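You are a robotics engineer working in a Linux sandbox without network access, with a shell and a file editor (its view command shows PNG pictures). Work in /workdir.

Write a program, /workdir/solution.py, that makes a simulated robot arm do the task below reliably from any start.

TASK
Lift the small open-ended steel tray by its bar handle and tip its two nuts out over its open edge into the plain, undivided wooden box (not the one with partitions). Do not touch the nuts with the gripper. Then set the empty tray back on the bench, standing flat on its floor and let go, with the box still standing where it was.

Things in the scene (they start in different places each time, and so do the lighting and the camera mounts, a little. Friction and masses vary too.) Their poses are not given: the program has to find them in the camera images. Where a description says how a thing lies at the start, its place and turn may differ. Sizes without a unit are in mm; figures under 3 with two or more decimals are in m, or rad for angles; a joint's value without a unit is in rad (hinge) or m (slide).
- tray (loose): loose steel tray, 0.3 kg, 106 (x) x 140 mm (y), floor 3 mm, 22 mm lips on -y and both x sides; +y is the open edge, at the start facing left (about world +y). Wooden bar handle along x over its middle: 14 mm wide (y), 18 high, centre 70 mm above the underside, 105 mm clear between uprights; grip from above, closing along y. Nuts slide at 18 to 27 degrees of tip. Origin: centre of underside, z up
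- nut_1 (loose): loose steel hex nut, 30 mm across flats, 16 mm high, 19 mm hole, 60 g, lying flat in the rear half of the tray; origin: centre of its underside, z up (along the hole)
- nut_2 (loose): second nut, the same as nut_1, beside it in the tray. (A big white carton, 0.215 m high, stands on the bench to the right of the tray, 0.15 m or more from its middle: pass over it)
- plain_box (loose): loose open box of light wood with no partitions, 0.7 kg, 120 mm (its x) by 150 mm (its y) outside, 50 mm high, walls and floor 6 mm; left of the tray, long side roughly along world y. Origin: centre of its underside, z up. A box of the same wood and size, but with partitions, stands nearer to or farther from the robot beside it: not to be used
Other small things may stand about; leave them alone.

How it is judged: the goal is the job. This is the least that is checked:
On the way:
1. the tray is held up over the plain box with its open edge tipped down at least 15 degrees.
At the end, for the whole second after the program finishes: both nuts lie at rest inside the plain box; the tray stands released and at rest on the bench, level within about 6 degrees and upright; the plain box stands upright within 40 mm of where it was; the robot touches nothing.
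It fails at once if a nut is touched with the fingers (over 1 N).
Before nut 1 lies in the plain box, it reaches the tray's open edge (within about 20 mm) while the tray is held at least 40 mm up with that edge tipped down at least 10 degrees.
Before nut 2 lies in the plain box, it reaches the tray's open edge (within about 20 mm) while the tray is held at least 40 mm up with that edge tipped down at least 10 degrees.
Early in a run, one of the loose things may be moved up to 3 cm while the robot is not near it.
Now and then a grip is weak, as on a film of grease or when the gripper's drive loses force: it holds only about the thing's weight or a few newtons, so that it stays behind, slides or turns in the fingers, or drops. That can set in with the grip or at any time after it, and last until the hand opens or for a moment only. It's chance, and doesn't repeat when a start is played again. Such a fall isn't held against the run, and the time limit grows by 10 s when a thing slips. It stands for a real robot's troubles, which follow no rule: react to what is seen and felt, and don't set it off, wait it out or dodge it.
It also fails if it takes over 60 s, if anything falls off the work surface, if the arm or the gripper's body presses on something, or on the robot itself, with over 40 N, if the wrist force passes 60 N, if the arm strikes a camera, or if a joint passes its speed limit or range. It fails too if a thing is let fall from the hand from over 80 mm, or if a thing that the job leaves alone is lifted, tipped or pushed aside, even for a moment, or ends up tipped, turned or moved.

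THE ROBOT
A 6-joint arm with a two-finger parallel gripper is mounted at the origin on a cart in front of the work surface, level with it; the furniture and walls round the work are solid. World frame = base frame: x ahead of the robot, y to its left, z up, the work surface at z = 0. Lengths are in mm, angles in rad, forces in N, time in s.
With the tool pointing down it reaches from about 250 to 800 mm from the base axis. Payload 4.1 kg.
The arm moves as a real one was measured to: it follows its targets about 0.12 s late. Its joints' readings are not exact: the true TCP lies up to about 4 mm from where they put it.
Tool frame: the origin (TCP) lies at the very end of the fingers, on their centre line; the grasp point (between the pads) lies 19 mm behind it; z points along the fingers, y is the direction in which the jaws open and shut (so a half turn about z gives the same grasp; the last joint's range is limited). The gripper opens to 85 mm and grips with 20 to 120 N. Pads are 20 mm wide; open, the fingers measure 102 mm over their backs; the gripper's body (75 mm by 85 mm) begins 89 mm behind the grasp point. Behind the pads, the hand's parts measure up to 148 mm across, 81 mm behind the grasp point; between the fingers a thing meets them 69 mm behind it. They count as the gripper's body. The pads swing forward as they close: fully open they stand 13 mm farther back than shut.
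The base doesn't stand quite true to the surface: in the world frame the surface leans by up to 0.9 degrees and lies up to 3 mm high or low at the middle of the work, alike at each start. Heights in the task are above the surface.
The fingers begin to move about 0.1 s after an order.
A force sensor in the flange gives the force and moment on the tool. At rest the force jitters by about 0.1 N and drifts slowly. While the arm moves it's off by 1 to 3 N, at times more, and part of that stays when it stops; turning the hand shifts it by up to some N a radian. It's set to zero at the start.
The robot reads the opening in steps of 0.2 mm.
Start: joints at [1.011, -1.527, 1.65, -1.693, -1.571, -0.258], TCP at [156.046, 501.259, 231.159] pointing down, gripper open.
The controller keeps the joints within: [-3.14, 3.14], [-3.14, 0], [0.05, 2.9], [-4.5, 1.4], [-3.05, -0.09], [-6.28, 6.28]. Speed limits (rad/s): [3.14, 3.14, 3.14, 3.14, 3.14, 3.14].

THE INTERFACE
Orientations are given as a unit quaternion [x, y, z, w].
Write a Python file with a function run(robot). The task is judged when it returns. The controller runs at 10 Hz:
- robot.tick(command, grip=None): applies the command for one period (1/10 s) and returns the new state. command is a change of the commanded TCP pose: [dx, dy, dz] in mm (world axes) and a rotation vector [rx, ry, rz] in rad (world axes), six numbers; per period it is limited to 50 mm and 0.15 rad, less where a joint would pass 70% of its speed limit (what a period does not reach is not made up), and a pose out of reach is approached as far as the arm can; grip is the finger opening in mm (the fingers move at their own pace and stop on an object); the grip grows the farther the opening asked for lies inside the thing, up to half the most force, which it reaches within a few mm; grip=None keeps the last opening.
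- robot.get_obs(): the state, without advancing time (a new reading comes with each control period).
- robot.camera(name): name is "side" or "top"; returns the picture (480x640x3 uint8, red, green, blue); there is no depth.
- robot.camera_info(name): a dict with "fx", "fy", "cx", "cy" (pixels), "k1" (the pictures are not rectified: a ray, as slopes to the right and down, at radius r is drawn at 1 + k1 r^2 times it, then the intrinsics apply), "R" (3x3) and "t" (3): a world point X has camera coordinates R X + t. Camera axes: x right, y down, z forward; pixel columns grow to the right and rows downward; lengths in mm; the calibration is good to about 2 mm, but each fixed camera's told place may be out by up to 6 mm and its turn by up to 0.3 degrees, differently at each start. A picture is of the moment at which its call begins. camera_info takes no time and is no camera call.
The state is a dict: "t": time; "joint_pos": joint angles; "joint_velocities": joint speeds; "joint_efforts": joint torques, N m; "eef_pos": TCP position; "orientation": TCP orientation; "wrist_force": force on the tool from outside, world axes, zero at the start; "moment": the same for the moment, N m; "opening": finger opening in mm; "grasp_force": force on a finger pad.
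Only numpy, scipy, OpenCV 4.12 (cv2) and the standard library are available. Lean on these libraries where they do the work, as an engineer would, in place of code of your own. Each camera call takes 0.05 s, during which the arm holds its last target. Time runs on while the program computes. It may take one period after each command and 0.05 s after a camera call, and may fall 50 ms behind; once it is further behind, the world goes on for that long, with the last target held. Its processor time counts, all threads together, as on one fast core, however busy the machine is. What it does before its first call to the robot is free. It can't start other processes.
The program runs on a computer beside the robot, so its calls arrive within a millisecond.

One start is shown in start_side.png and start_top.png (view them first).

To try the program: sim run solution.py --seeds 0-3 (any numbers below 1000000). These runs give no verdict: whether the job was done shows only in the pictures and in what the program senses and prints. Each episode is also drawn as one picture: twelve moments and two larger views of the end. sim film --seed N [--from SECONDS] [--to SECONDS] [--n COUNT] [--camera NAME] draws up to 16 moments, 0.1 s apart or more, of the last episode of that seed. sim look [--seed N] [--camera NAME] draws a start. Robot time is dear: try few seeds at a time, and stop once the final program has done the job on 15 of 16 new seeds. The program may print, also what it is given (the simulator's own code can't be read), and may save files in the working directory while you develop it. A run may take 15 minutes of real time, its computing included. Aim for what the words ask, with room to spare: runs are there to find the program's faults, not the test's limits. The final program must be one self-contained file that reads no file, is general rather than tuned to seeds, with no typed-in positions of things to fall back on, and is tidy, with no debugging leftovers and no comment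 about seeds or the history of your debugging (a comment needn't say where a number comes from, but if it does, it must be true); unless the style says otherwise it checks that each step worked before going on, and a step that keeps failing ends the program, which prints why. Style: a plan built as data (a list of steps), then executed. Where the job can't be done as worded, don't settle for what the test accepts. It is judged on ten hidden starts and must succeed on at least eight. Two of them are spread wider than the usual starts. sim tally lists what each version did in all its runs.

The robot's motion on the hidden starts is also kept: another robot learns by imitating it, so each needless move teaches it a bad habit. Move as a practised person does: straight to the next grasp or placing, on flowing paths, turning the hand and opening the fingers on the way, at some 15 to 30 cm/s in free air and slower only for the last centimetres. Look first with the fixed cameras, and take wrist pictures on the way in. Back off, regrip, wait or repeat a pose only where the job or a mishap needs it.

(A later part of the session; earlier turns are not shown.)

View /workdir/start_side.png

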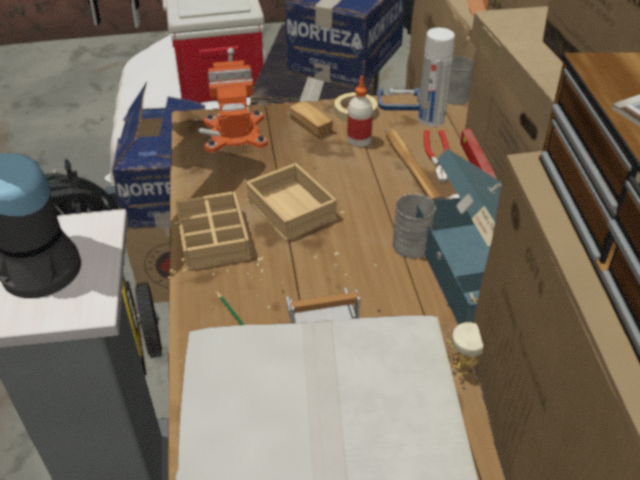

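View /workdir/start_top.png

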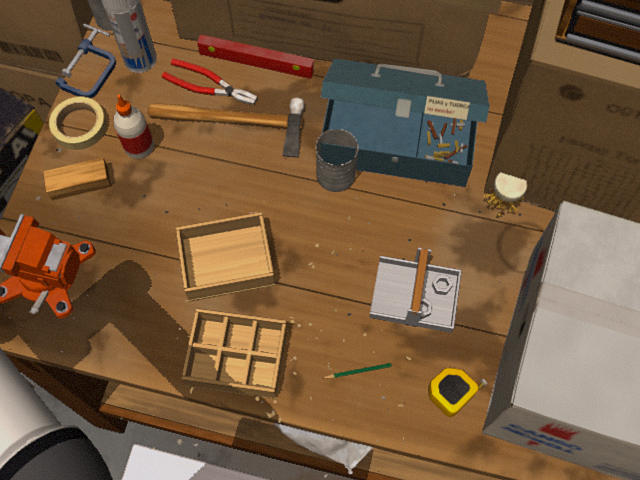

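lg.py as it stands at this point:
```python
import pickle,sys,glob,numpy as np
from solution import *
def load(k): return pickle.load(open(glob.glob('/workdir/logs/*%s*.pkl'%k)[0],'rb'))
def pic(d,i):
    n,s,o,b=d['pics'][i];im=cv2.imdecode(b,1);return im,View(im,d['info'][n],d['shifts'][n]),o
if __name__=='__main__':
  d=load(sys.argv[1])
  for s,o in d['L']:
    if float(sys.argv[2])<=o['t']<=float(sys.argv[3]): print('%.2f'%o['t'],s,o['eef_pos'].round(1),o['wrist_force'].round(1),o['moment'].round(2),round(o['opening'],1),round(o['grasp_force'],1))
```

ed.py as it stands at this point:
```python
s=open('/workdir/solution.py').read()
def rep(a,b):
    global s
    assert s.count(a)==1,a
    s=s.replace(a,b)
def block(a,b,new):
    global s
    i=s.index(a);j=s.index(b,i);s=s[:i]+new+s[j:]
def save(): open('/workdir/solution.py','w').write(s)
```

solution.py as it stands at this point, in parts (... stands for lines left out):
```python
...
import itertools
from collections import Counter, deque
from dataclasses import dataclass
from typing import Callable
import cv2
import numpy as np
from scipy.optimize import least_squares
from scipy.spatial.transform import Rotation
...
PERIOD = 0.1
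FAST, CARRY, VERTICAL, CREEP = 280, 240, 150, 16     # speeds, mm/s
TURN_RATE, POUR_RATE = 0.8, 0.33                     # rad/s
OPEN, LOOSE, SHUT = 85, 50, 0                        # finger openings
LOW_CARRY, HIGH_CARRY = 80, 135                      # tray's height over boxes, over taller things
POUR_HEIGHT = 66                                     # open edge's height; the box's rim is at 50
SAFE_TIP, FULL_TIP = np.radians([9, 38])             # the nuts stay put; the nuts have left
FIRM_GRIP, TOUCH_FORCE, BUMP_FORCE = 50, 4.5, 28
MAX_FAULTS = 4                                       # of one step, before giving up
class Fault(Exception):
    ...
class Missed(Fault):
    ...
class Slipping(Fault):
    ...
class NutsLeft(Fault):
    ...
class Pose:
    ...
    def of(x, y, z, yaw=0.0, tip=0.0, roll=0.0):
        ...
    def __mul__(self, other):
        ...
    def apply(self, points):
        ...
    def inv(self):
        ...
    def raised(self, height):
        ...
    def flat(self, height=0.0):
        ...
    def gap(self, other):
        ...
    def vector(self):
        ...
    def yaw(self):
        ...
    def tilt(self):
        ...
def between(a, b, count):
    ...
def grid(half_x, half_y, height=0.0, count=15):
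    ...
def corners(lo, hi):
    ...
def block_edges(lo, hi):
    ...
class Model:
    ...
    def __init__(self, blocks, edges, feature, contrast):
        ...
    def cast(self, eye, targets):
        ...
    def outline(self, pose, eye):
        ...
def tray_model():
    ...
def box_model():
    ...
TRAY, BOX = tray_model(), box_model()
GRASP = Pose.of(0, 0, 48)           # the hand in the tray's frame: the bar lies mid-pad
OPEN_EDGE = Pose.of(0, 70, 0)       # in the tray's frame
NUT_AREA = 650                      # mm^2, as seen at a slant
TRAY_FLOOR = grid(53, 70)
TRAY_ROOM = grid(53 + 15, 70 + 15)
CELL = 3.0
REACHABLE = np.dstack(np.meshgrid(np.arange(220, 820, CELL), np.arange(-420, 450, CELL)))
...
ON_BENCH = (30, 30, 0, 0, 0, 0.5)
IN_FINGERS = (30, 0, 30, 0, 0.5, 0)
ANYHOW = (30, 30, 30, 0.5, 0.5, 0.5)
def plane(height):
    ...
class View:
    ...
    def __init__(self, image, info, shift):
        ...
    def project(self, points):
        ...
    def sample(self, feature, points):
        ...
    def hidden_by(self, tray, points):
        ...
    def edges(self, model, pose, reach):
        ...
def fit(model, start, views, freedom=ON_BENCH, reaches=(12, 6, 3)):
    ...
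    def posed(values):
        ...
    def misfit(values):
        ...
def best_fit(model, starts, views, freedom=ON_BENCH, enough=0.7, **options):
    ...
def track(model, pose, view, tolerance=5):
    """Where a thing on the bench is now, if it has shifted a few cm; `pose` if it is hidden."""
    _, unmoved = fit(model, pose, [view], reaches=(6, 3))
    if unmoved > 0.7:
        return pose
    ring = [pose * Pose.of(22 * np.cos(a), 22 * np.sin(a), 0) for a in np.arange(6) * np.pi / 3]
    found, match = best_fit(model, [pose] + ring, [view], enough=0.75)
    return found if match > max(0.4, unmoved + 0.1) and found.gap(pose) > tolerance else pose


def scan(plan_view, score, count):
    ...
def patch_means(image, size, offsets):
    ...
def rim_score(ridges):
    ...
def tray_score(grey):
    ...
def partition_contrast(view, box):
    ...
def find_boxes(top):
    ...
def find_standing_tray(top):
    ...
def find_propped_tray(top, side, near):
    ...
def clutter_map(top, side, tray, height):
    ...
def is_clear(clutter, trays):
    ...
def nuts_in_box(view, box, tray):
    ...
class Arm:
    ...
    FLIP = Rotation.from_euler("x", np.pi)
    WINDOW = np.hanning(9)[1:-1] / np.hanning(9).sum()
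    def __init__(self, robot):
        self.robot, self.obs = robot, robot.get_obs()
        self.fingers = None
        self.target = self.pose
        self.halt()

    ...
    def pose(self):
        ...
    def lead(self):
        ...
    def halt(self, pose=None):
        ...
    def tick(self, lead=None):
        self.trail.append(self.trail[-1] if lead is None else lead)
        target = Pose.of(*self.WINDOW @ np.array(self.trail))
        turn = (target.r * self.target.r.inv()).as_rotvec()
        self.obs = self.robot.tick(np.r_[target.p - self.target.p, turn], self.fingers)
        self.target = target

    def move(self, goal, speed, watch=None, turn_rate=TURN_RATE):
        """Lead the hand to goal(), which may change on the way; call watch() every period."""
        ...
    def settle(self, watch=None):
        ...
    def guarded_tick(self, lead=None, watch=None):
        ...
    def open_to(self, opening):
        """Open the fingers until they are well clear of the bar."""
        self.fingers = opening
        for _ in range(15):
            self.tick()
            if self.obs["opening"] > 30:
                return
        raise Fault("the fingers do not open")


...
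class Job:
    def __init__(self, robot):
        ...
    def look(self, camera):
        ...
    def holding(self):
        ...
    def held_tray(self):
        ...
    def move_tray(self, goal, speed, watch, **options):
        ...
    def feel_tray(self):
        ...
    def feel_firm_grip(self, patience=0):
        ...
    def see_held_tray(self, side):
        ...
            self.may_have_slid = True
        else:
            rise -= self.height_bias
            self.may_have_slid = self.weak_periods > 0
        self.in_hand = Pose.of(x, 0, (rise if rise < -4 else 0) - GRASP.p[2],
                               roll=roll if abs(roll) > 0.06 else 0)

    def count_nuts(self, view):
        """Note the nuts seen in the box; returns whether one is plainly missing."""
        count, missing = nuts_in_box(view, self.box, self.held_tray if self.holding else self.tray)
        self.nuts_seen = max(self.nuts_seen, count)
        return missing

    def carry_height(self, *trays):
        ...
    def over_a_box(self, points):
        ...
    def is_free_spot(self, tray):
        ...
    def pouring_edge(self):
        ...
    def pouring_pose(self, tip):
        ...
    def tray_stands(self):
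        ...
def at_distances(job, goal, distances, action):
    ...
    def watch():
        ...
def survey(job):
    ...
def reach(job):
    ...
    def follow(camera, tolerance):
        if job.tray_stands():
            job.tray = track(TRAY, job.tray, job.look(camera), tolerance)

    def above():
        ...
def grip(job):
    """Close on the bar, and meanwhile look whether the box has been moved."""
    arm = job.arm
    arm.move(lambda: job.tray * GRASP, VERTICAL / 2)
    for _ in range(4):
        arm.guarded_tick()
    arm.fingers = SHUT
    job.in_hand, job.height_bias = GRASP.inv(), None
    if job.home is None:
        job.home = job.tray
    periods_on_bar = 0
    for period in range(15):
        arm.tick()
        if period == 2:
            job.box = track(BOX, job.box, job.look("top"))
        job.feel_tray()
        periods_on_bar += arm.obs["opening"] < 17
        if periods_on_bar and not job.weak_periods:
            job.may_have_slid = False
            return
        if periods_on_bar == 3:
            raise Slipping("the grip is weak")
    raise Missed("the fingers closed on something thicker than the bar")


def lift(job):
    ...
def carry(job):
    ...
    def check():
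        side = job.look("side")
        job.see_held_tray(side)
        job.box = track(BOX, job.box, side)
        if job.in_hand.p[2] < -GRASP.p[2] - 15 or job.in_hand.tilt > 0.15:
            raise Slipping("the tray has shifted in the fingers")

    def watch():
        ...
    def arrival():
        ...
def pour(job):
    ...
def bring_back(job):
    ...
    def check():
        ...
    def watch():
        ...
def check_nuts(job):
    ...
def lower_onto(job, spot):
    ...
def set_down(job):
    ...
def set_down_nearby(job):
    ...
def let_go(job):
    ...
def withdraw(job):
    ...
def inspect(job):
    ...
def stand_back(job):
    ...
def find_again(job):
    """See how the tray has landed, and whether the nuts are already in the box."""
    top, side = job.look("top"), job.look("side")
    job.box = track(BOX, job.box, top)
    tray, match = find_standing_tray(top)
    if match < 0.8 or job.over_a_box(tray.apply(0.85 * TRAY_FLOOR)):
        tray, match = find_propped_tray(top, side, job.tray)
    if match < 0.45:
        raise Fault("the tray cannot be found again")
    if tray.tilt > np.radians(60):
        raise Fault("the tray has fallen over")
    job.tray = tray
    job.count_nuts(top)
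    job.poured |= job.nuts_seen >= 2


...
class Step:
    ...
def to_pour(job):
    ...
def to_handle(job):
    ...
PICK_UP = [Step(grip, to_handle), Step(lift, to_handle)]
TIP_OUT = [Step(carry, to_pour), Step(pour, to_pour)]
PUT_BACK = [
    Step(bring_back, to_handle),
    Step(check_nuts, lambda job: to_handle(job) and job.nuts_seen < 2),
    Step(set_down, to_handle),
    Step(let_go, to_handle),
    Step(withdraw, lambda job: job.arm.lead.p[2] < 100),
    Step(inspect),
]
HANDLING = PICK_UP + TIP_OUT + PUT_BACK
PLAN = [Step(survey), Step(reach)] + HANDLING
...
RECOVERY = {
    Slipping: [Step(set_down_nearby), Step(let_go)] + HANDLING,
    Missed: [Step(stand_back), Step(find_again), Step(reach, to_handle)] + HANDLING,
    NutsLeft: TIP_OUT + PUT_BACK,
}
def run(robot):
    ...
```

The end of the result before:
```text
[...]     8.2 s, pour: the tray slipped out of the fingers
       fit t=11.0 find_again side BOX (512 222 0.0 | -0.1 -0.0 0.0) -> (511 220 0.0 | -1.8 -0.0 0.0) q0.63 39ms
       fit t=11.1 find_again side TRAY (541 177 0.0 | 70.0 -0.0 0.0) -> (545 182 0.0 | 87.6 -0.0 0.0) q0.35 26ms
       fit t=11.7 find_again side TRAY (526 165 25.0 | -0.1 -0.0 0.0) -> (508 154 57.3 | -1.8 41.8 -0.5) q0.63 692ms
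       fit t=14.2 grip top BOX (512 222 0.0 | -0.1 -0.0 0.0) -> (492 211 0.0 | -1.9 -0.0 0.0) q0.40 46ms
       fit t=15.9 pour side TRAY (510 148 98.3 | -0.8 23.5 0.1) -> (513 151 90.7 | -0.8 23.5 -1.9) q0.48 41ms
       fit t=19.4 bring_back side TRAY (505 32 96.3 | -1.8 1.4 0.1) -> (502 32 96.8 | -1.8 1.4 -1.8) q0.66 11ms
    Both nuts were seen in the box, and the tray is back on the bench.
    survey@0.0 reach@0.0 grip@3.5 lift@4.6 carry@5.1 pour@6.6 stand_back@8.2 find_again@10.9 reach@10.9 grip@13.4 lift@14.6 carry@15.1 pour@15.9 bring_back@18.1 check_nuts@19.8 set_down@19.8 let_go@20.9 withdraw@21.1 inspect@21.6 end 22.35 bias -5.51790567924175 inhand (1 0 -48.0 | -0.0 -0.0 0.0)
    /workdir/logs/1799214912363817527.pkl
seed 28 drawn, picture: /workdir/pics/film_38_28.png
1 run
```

```bash
cd /workdir; sim film --seed 26 --from 9.3 --to 10.8 --n 16 --camera side; python3 - <<'E'
from lg import *
rows=[]
for k in ('659811218','363817527'):
  d=load(k);r=[]
  idx=[i for i,p in enumerate(d['pics']) if p[1]=='find_again'][:2]+[len(d['pics'])-2]
  for i in idx:
    im,v,o=pic(d,i);c=v.project(Pose.of(*d['box']).p+[0,-90,30]).astype(int)
    r.append(cv2.resize(im[c[1]-100:c[1]+100,c[0]-110:c[0]+110,::-1],None,fx=2.8,fy=2.8,interpolation=cv2.INTER_CUBIC))
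  rows.append(np.hstack(r))
cv2.imwrite('o.png',np.vstack(rows))
E
```

View /workdir/o.png

View /workdir/pics/part_5_26.png

```text
picture: /workdir/pics/part_5_26.png
```

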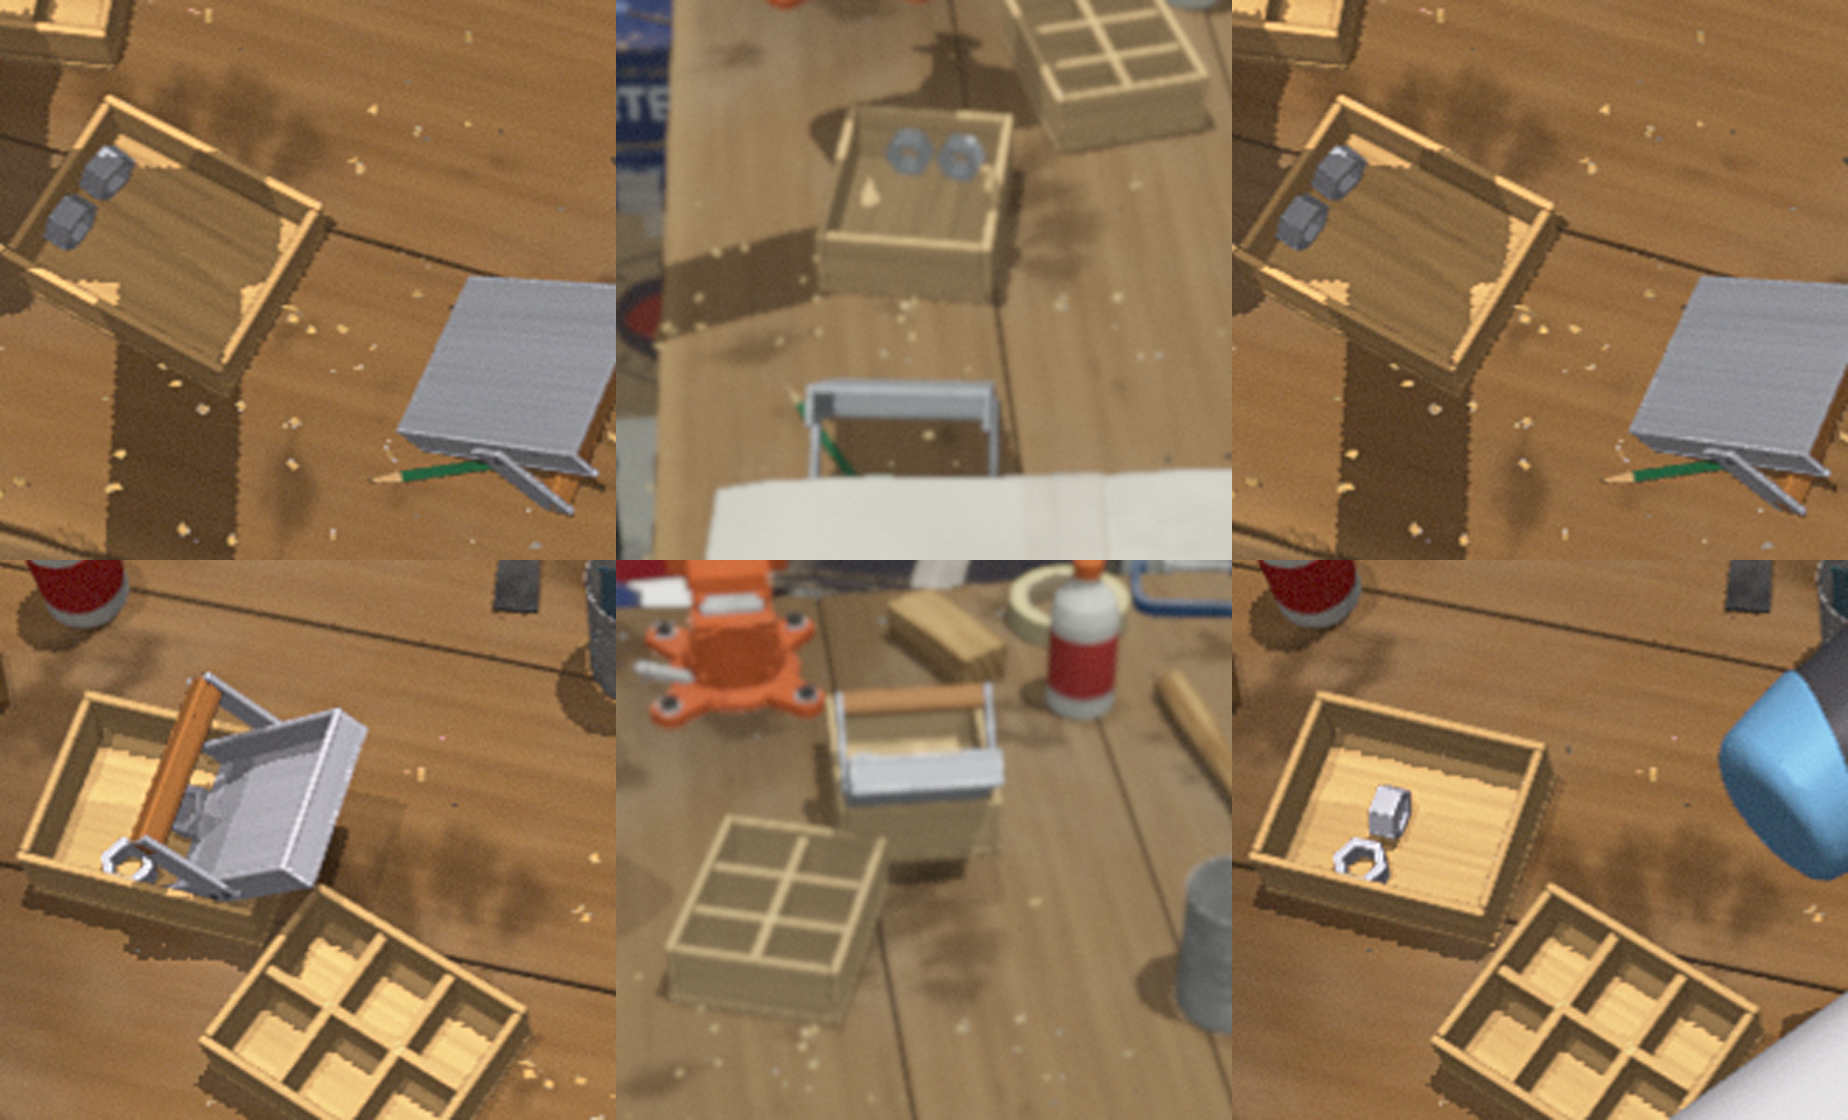

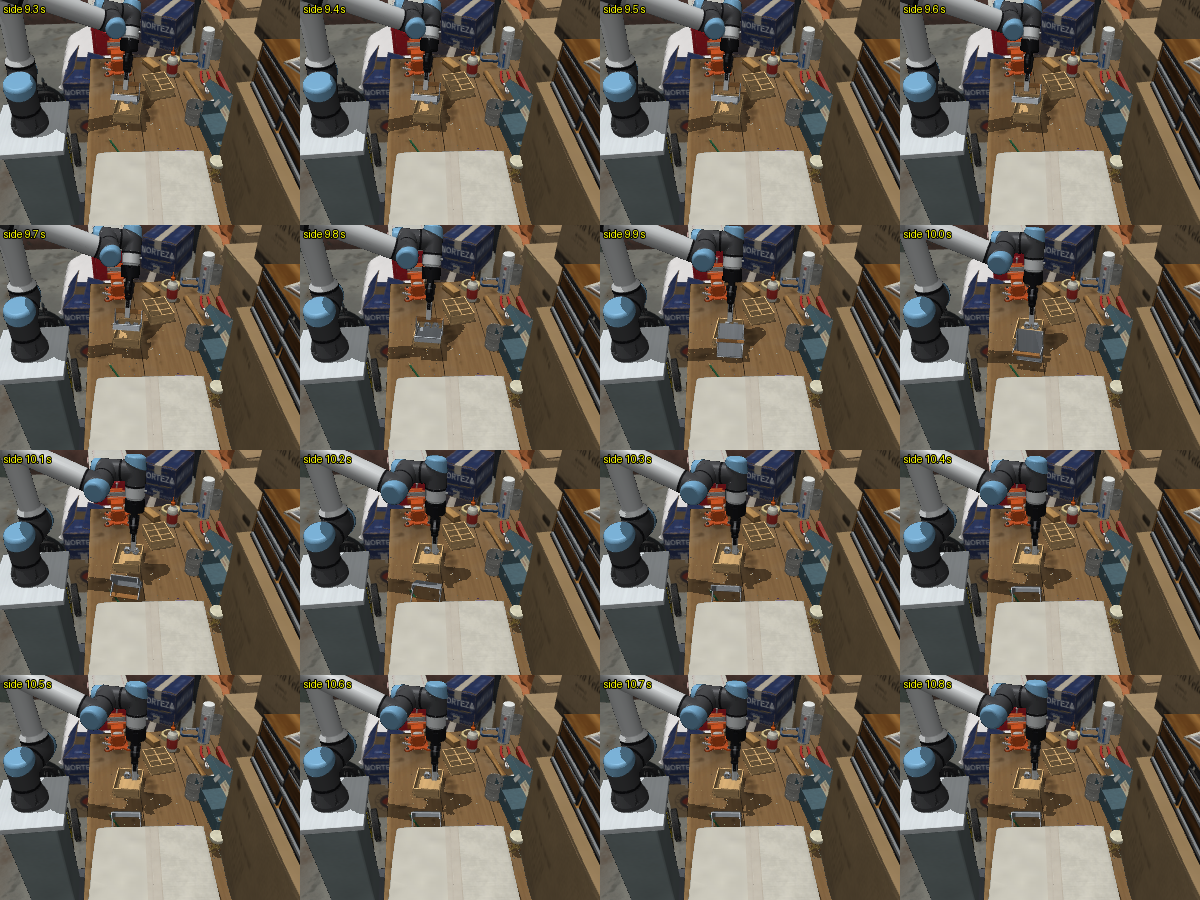

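```bash
cd /workdir; python3 - <<'E'
from ed import *
rep("match > max(0.4, unmoved + 0.1)","match > max(0.45, unmoved + 0.15)")
rep('''    if match < 0.45:
        raise Fault("the tray cannot be found again")''','''    if match < 0.53:
        raise Fault("no upright tray in sight")''')
rep('''        self.fingers = None
''','''        self.fingers = None
        self.deferred = deque()     # computing put off until a command has bought time for it
''')
rep('''        self.target = target
''','''        self.target = target
        if self.deferred:
            self.deferred.popleft()()
''')
rep('''    def count_nuts(self''','''    def follow_tray(self, view, tolerance):
        def update():
            self.tray = track(TRAY, self.tray, view, tolerance)
        self.arm.deferred.append(update)

    def follow_box(self, view):
        def update():
            self.box = track(BOX, self.box, view)
        self.arm.deferred.append(update)

    def count_nuts(self''')
rep("job.tray = track(TRAY, job.tray, job.look(camera), tolerance)","job.follow_tray(job.look(camera), tolerance)")
rep('''    if job.home is None:
        job.home = job.tray
''','''    if job.home is None:
        job.home = job.tray
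        job.follow_box(job.look("top"))
''')
rep('''    for period in range(15):
        arm.tick()
        if period == 2:
            job.box = track(BOX, job.box, job.look("top"))
''','''    for _ in range(15):
        arm.tick()
''')
rep("        job.box = track(BOX, job.box, side)\n","        job.follow_box(side)\n")
rep('''        if job.in_hand.p[2] < -GRASP.p[2] - 15''','''        if job.in_hand.p[2] < -GRASP.p[2] - 15''')
save()
E
sed -n '/^# -* motion/,$p' solution.py; awk 'length>100' solution.py
```

```text
# ---------------------------------------------------------------- motion

class Arm:
    """Moves the hand, whose frame is the tool's turned over so that z points up.

    A lead point runs along straight lines, and the arm is sent a moving average of it. That
    rounds the corners, so one move flows into the next until `settle` is called.
    """

    FLIP = Rotation.from_euler("x", np.pi)
    WINDOW = np.hanning(9)[1:-1] / np.hanning(9).sum()

    def __init__(self, robot):
        self.robot, self.obs = robot, robot.get_obs()
        self.fingers = None
        self.deferred = deque()     # computing put off until a command has bought time for it
        self.target = self.pose
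        self.halt()

    @property
    def pose(self):
        rotation = Rotation.from_quat(self.obs["orientation"]) * self.FLIP
        return Pose(np.array(self.obs["eef_pos"]), rotation)

    @property
    def lead(self):
        return Pose.of(*self.trail[-1])

    def halt(self, pose=None):
        """Drop the rest of the move and hold `pose`, or else the last target."""
        size = len(self.WINDOW)
        self.trail = deque([(pose or self.target).vector] * size, maxlen=size)

    def tick(self, lead=None):
        self.trail.append(self.trail[-1] if lead is None else lead)
        target = Pose.of(*self.WINDOW @ np.array(self.trail))
        turn = (target.r * self.target.r.inv()).as_rotvec()
        self.obs = self.robot.tick(np.r_[target.p - self.target.p, turn], self.fingers)
        self.target = target
        if self.deferred:
            self.deferred.popleft()()

    def move(self, goal, speed, watch=None, turn_rate=TURN_RATE):
        """Lead the hand to goal(), which may change on the way; call watch() every period."""
        while True:
            rest = goal().vector - self.trail[-1]
            periods = max(np.linalg.norm(rest[:3]) / speed,
                          np.linalg.norm(rest[3:]) / turn_rate) / PERIOD
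            self.guarded_tick(self.trail[-1] + rest / max(round(periods), 1), watch)
            if round(periods) <= 1:
                return

    def settle(self, watch=None):
        for _ in range(len(self.WINDOW) - 1):
            self.guarded_tick(None, watch)

    def guarded_tick(self, lead=None, watch=None):
        self.tick(lead)
        if np.linalg.norm(self.obs["wrist_force"]) > BUMP_FORCE:
            self.halt(self.pose.raised(3))
            self.tick()
            raise (Slipping if self.fingers == SHUT else Missed)("the hand met something")
        if watch:
            watch()

    def open_to(self, opening):
        """Open the fingers until they are well clear of the bar."""
        self.fingers = opening
        for _ in range(15):
            self.tick()
            if self.obs["opening"] > 30:
                return
        raise Fault("the fingers do not open")


# ---------------------------------------------------------------- what is known of the job

class Job:
    def __init__(self, robot):
        self.robot, self.arm = robot, Arm(robot)
        self.shifts = {"top": np.zeros(3), "side": np.zeros(3)}
        self.tray = self.home = self.box = None
        self.other_boxes = []
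        self.low_clutter = self.tall_clutter = None
        self.in_hand = GRASP.inv()  # the tray in the hand's frame
        self.height_bias = None     # of the side camera's view of the held tray
        self.weak_periods = 0       # for how long the grip has been weak
        self.may_have_slid = False  # by an amount that no picture has shown yet
        self.poured = self.poured_before = False
        self.nuts_seen = 0

    def look(self, camera):
        return View(self.robot.camera(camera), self.robot.camera_info(camera), self.shifts[camera])

    @property
    def holding(self):
        return self.arm.fingers == SHUT

    @property
    def held_tray(self):
        return self.arm.pose * self.in_hand

    def move_tray(self, goal, speed, watch, **options):
        self.arm.move(lambda: goal() * self.in_hand.inv(), speed, watch, **options)

    def feel_tray(self):
        """Raise if the tray has left the fingers; note if the grip is weak."""
        if self.arm.obs["opening"] < 6:
            self.tray = self.held_tray
            raise Missed("the tray slipped out of the fingers")
        weak = self.arm.obs["grasp_force"] < FIRM_GRIP
        self.weak_periods = self.weak_periods + 1 if weak else 0
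        self.may_have_slid |= weak

    def feel_firm_grip(self, patience=0):
        self.feel_tray()
        if self.weak_periods > patience:
            raise Slipping("the grip has gone weak")

    def see_held_tray(self, side):
        """Update how the tray hangs in the fingers, if the side camera can see it."""
        tray = self.held_tray
        rolled = [tray * Pose.of(-70 * roll, 0, -8, roll=-roll) for roll in (-0.3, 0.3)]
        tray, match = best_fit(TRAY, [tray, tray.raised(-16)] + rolled, [side], IN_FINGERS, enough=0.5)
        if match < 0.4:
            return
        x, _, z, _, _, roll = (self.arm.pose.inv() * tray).vector
        rise = z + GRASP.p[2]
        if self.height_bias is None and not self.may_have_slid and rise > -8:
            self.height_bias = rise
        if self.height_bias is None:
            self.may_have_slid = True
        else:
            rise -= self.height_bias
            self.may_have_slid = self.weak_periods > 0
        self.in_hand = Pose.of(x, 0, (rise if rise < -4 else 0) - GRASP.p[2],
                               roll=roll if abs(roll) > 0.06 else 0)

    def follow_tray(self, view, tolerance):
        def update():
            self.tray = track(TRAY, self.tray, view, tolerance)
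        self.arm.deferred.append(update)

    def follow_box(self, view):
        def update():
            self.box = track(BOX, self.box, view)
        self.arm.deferred.append(update)

    def count_nuts(self, view):
        """Note the nuts seen in the box; returns whether one is plainly missing."""
        count, missing = nuts_in_box(view, self.box, self.held_tray if self.holding else self.tray)
        self.nuts_seen = max(self.nuts_seen, count)
        return missing

    def carry_height(self, *trays):
        swept = [t for a, b in zip(trays, trays[1:]) for t in between(a, b, 8)]
        return LOW_CARRY if is_clear(self.tall_clutter, swept) else HIGH_CARRY

    def over_a_box(self, points):
        return any((np.abs(box.inv().apply(points)[:, :2]) < [60, 75]).all(1).any()
                   for box in [self.box] + self.other_boxes)

    def is_free_spot(self, tray):
        return not self.over_a_box(tray.apply(TRAY_ROOM)) and is_clear(self.low_clutter, [tray])

    def pouring_edge(self):
        """Where to hold the open edge: along the box, unless a tall thing is in the tray's way."""
        for turn in np.radians([0, -10, 10, -20, 20, -30, 30]):
            edge = self.box * Pose.of(0, 14, POUR_HEIGHT, turn) * Pose.of(0, -22, 0)
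            if is_clear(self.tall_clutter, [edge * OPEN_EDGE.inv()]):
                return edge
        return self.box * Pose.of(0, -15, HIGH_CARRY - 25)

    def pouring_pose(self, tip):
        return self.pouring_edge() * Pose.of(0, 0, 0, tip=tip) * OPEN_EDGE.inv()

    def tray_stands(self):
        return self.tray.tilt < np.radians(4) and abs(self.tray.p[2]) < 10


def at_distances(job, goal, distances, action):
    """A watcher that calls `action` as the hand comes within each distance of goal()."""
    waiting = list(distances)

    def watch():
        gap = job.arm.pose.gap(goal())
        if any(gap < d for d in waiting):
            waiting[:] = [d for d in waiting if gap >= d]
            action()
    return watch


# ---------------------------------------------------------------- steps

def survey(job):
    """Find everything, and split the two cameras' disagreement about the box between them."""
    pictures = {name: (job.robot.camera(name), job.robot.camera_info(name)) for name in job.shifts}
    top, side = (View(*pictures[name], 0) for name in ("top", "side"))
    boxes = find_boxes(top)
    tray, match = find_standing_tray(top)
    if match < 0.55:
        raise Fault("no tray in sight")
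    starts = [boxes[0] * Pose.of(0, y, 0) for y in (0, -12, 12)]
    box_from_side, match = best_fit(BOX, starts, [side], enough=0.6, reaches=(16, 10, 5, 3))
    if match > 0.45:
        disagreement = box_from_side.p - boxes[0].p
        job.shifts["top"] = -disagreement * [0.5, 0.3, 0]
        job.shifts["side"] = job.shifts["top"] + disagreement
    job.tray, job.box, *job.other_boxes = (Pose(pose.p - job.shifts["top"], pose.r)
                                           for pose in [tray] + boxes)
    top, side = (View(*pictures[name], job.shifts[name]) for name in ("top", "side"))
    job.low_clutter, job.tall_clutter = (clutter_map(top, side, job.tray, z) for z in (10, 65))


def reach(job):
    """Bring the open hand round the bar, looking on the way in case the tray has been moved."""
    def follow(camera, tolerance):
        if job.tray_stands():
            job.follow_tray(job.look(camera), tolerance)

    def above():
        return job.tray * GRASP.raised(80)

    job.arm.fingers = OPEN
    job.arm.move(above, FAST, at_distances(job, above, (380, 190), lambda: follow("top", 5)))
    follow("side", 15)
    job.arm.move(lambda: job.tray * GRASP.raised(10), VERTICAL)


def grip(job):
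    """Close on the bar, and meanwhile look whether the box has been moved."""
    arm = job.arm
    arm.move(lambda: job.tray * GRASP, VERTICAL / 2)
    for _ in range(4):
        arm.guarded_tick()
    arm.fingers = SHUT
    job.in_hand, job.height_bias = GRASP.inv(), None
    if job.home is None:
        job.home = job.tray
        job.follow_box(job.look("top"))
    periods_on_bar = 0
    for _ in range(15):
        arm.tick()
        job.feel_tray()
        periods_on_bar += arm.obs["opening"] < 17
        if periods_on_bar and not job.weak_periods:
            job.may_have_slid = False
            return
        if periods_on_bar == 3:
            raise Slipping("the grip is weak")
    raise Missed("the fingers closed on something thicker than the bar")


def lift(job):
    """Straight up, until the tray's lowest corner clears what it has to pass over."""
    start = job.arm.lead * job.in_hand
    goal = job.home if job.poured else job.pouring_pose(0)
    rise = job.carry_height(start, goal) - start.apply(TRAY_FLOOR)[:, 2].min()
    job.move_tray(lambda: start.raised(max(rise, 25)), VERTICAL, job.feel_firm_grip)


def carry(job):
    """To the box, checking on the way where the box is and how the tray hangs."""
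    def check():
        side = job.look("side")
        job.see_held_tray(side)
        job.follow_box(side)
        if job.in_hand.p[2] < -GRASP.p[2] - 15 or job.in_hand.tilt > 0.15:
            raise Slipping("the tray has shifted in the fingers")

    def watch():
        job.feel_firm_grip(patience=1)
        glance()

    def arrival():
        tray = job.pouring_pose(SAFE_TIP)
        return tray.raised(max(height - tray.p[2], 0))

    start = job.arm.lead * job.in_hand
    height = job.carry_height(start, job.pouring_pose(0))
    glance = at_distances(job, arrival, (0.8 * start.gap(arrival()),), check)
    job.move_tray(arrival, CARRY, watch)
    job.move_tray(lambda: job.pouring_pose(1.2 * SAFE_TIP), VERTICAL, watch)


def pour(job):
    """Tip the tray about its open edge, slowly enough for the nuts to leave at a walking pace."""
    job.see_held_tray(job.look("side"))
    for tip in np.linspace(1.2 * SAFE_TIP, FULL_TIP, 4)[1:]:
        job.move_tray(lambda: job.pouring_pose(tip), VERTICAL, job.feel_tray, turn_rate=POUR_RATE)
    job.arm.settle(job.feel_tray)
    if job.held_tray.tilt < FULL_TIP - 0.1:
        raise Fault("the arm did not tip the tray far enough")
    job.poured = True


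def bring_back(job):
    """Level the tray on the way to where it stood, checking how it hangs."""
    def check():
        side = job.look("side")
        job.see_held_tray(side)
        job.count_nuts(side)

    def watch():
        job.feel_tray()
        glance()

    start = job.arm.lead * job.in_hand
    height = job.carry_height(start, job.home)
    if height > start.p[2] + 5:
        job.move_tray(lambda: start.raised(height - start.p[2]), VERTICAL, job.feel_tray)
    glance = at_distances(job, lambda: job.home, (0.6 * start.gap(job.home),), check)
    level = between(start, job.home, 4)[1].flat(max(height, start.p[2] - 10))
    job.move_tray(lambda: level, CARRY, watch)
    job.move_tray(lambda: job.home.raised(height), CARRY, watch)


def check_nuts(job):
    """Pour once more if a clear view of the box lacks a nut."""
    if job.count_nuts(job.look("top")) and job.nuts_seen < 2 and not job.poured_before:
        job.poured, job.poured_before = False, True
        raise NutsLeft("the box does not show both nuts")


def lower_onto(job, spot):
    """Lower the tray until the bench is felt to carry it, creeping where it may touch."""
    arm = job.arm
    goal, as_grasped = spot * job.in_hand.inv(), (spot * GRASP).p[2]
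    forces = []
    while arm.pose.p[2] > as_grasped - 12:
        job.feel_tray()
        forces.append(arm.obs["wrist_force"][2])
        creep_from = as_grasped + 28 if job.may_have_slid else goal.p[2] + 7
        may_touch = arm.pose.p[2] < creep_from + 8
        touches = may_touch and forces[-1] - np.median(forces) > TOUCH_FORCE
        # A weak grip lets the bar slide back up the pads with hardly any force.
        if touches or (job.weak_periods and arm.pose.p[2] < as_grasped):
            arm.halt(arm.pose)
            job.tray = spot
            return
        z = arm.lead.p[2]
        z -= np.clip(z - creep_from, CREEP * PERIOD, VERTICAL * PERIOD)
        lead = goal.raised(max(z, as_grasped - 14) - goal.p[2]).vector
        if may_touch:
            arm.tick(lead)
        else:
            arm.guarded_tick(lead)
    raise Fault("the tray did not meet the bench")


def set_down(job):
    lower_onto(job, job.home)


def set_down_nearby(job):
    """Put a badly held tray back where it was, or else on the nearest free bench towards home."""
    job.arm.halt()
    here = job.arm.lead * job.in_hand
    spot = job.tray
    if here.gap(spot) > 15:
        spot = next(filter(job.is_free_spot, between(here.flat(), job.home, 12)), job.home)
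        if here.gap(spot) > 5:
            height = max(here.p[2], job.carry_height(here, spot))
            job.move_tray(lambda: here.raised(height - here.p[2]), VERTICAL, job.feel_tray)
            job.move_tray(lambda: spot.raised(height), CARRY, job.feel_tray)
    lower_onto(job, spot)


def let_go(job):
    job.arm.open_to(LOOSE)


def withdraw(job):
    """Take the open hand back along its fingers, clear of the bar."""
    clear = job.arm.lead * Pose.of(0, 0, 80)
    job.arm.move(lambda: clear, VERTICAL)


def inspect(job):
    """Come to rest and say what the cameras show of the result."""
    job.arm.settle()
    missing = [job.count_nuts(job.look(camera)) for camera in ("top", "side")]
    if job.nuts_seen >= 2:
        print("Both nuts were seen in the box, and the tray is back on the bench.")
    else:
        reason = "the job has failed" if missing[0] else "the view is not clear"
        print(f"The tray is back, but only {job.nuts_seen} of 2 nuts showed in the box: {reason}.")


def stand_back(job):
    """Open the hand and take the arm up and to the left, out of both cameras' view of the tray."""
    arm = job.arm
    arm.halt()
    arm.open_to(OPEN)
    withdraw(job)
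    bearing = np.arctan2(job.tray.p[1], job.tray.p[0]) + np.radians(42)
    aside = Pose.of(450 * np.cos(bearing), 450 * np.sin(bearing), 260, job.tray.yaw)
    arm.move(lambda: aside, FAST)
    arm.settle()


def find_again(job):
    """See how the tray has landed, and whether the nuts are already in the box."""
    top, side = job.look("top"), job.look("side")
    job.box = track(BOX, job.box, top)
    tray, match = find_standing_tray(top)
    if match < 0.8 or job.over_a_box(tray.apply(0.85 * TRAY_FLOOR)):
        tray, match = find_propped_tray(top, side, job.tray)
    if match < 0.53:
        raise Fault("no upright tray in sight")
    if tray.tilt > np.radians(60):
        raise Fault("the tray has fallen over")
    job.tray = tray
    job.count_nuts(top)
    job.poured |= job.nuts_seen >= 2


# ---------------------------------------------------------------- the plan

@dataclass(frozen=True)
class Step:
    action: Callable
    needed: Callable = lambda job: True


def to_pour(job):
    return not job.poured


def to_handle(job):
    """False once the emptied tray stands on the bench out of the hand."""
    return not (job.poured and not job.holding and job.tray_stands())


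PICK_UP = [Step(grip, to_handle), Step(lift, to_handle)]
TIP_OUT = [Step(carry, to_pour), Step(pour, to_pour)]
PUT_BACK = [
    Step(bring_back, to_handle),
    Step(check_nuts, lambda job: to_handle(job) and job.nuts_seen < 2),
    Step(set_down, to_handle),
    Step(let_go, to_handle),
    Step(withdraw, lambda job: job.arm.lead.p[2] < 100),
    Step(inspect),
]
HANDLING = PICK_UP + TIP_OUT + PUT_BACK
PLAN = [Step(survey), Step(reach)] + HANDLING

# What replaces the rest of the plan after each kind of fault; after any other, the step is retried.
RECOVERY = {
    Slipping: [Step(set_down_nearby), Step(let_go)] + HANDLING,
    Missed: [Step(stand_back), Step(find_again), Step(reach, to_handle)] + HANDLING,
    NutsLeft: TIP_OUT + PUT_BACK,
}


def run(robot):
    job, steps, faults = Job(robot), deque(PLAN), Counter()
    while steps:
        step = steps.popleft()
        if not step.needed(job):
            continue
        name = step.action.__name__
        try:
            step.action(job)
        except Fault as fault:
            print(f"{job.arm.obs['t']:.1f} s, {name}: {fault}")
            faults[name] += 1
            if faults[name] >= MAX_FAULTS:
                print(f"Giving up: the step '{name}' keeps failing.")
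                return
            steps = deque(RECOVERY.get(type(fault), [step, *steps]))
        tray, match = best_fit(TRAY, [tray, tray.raised(-16)] + rolled, [side], IN_FINGERS, enough=0.5)
```

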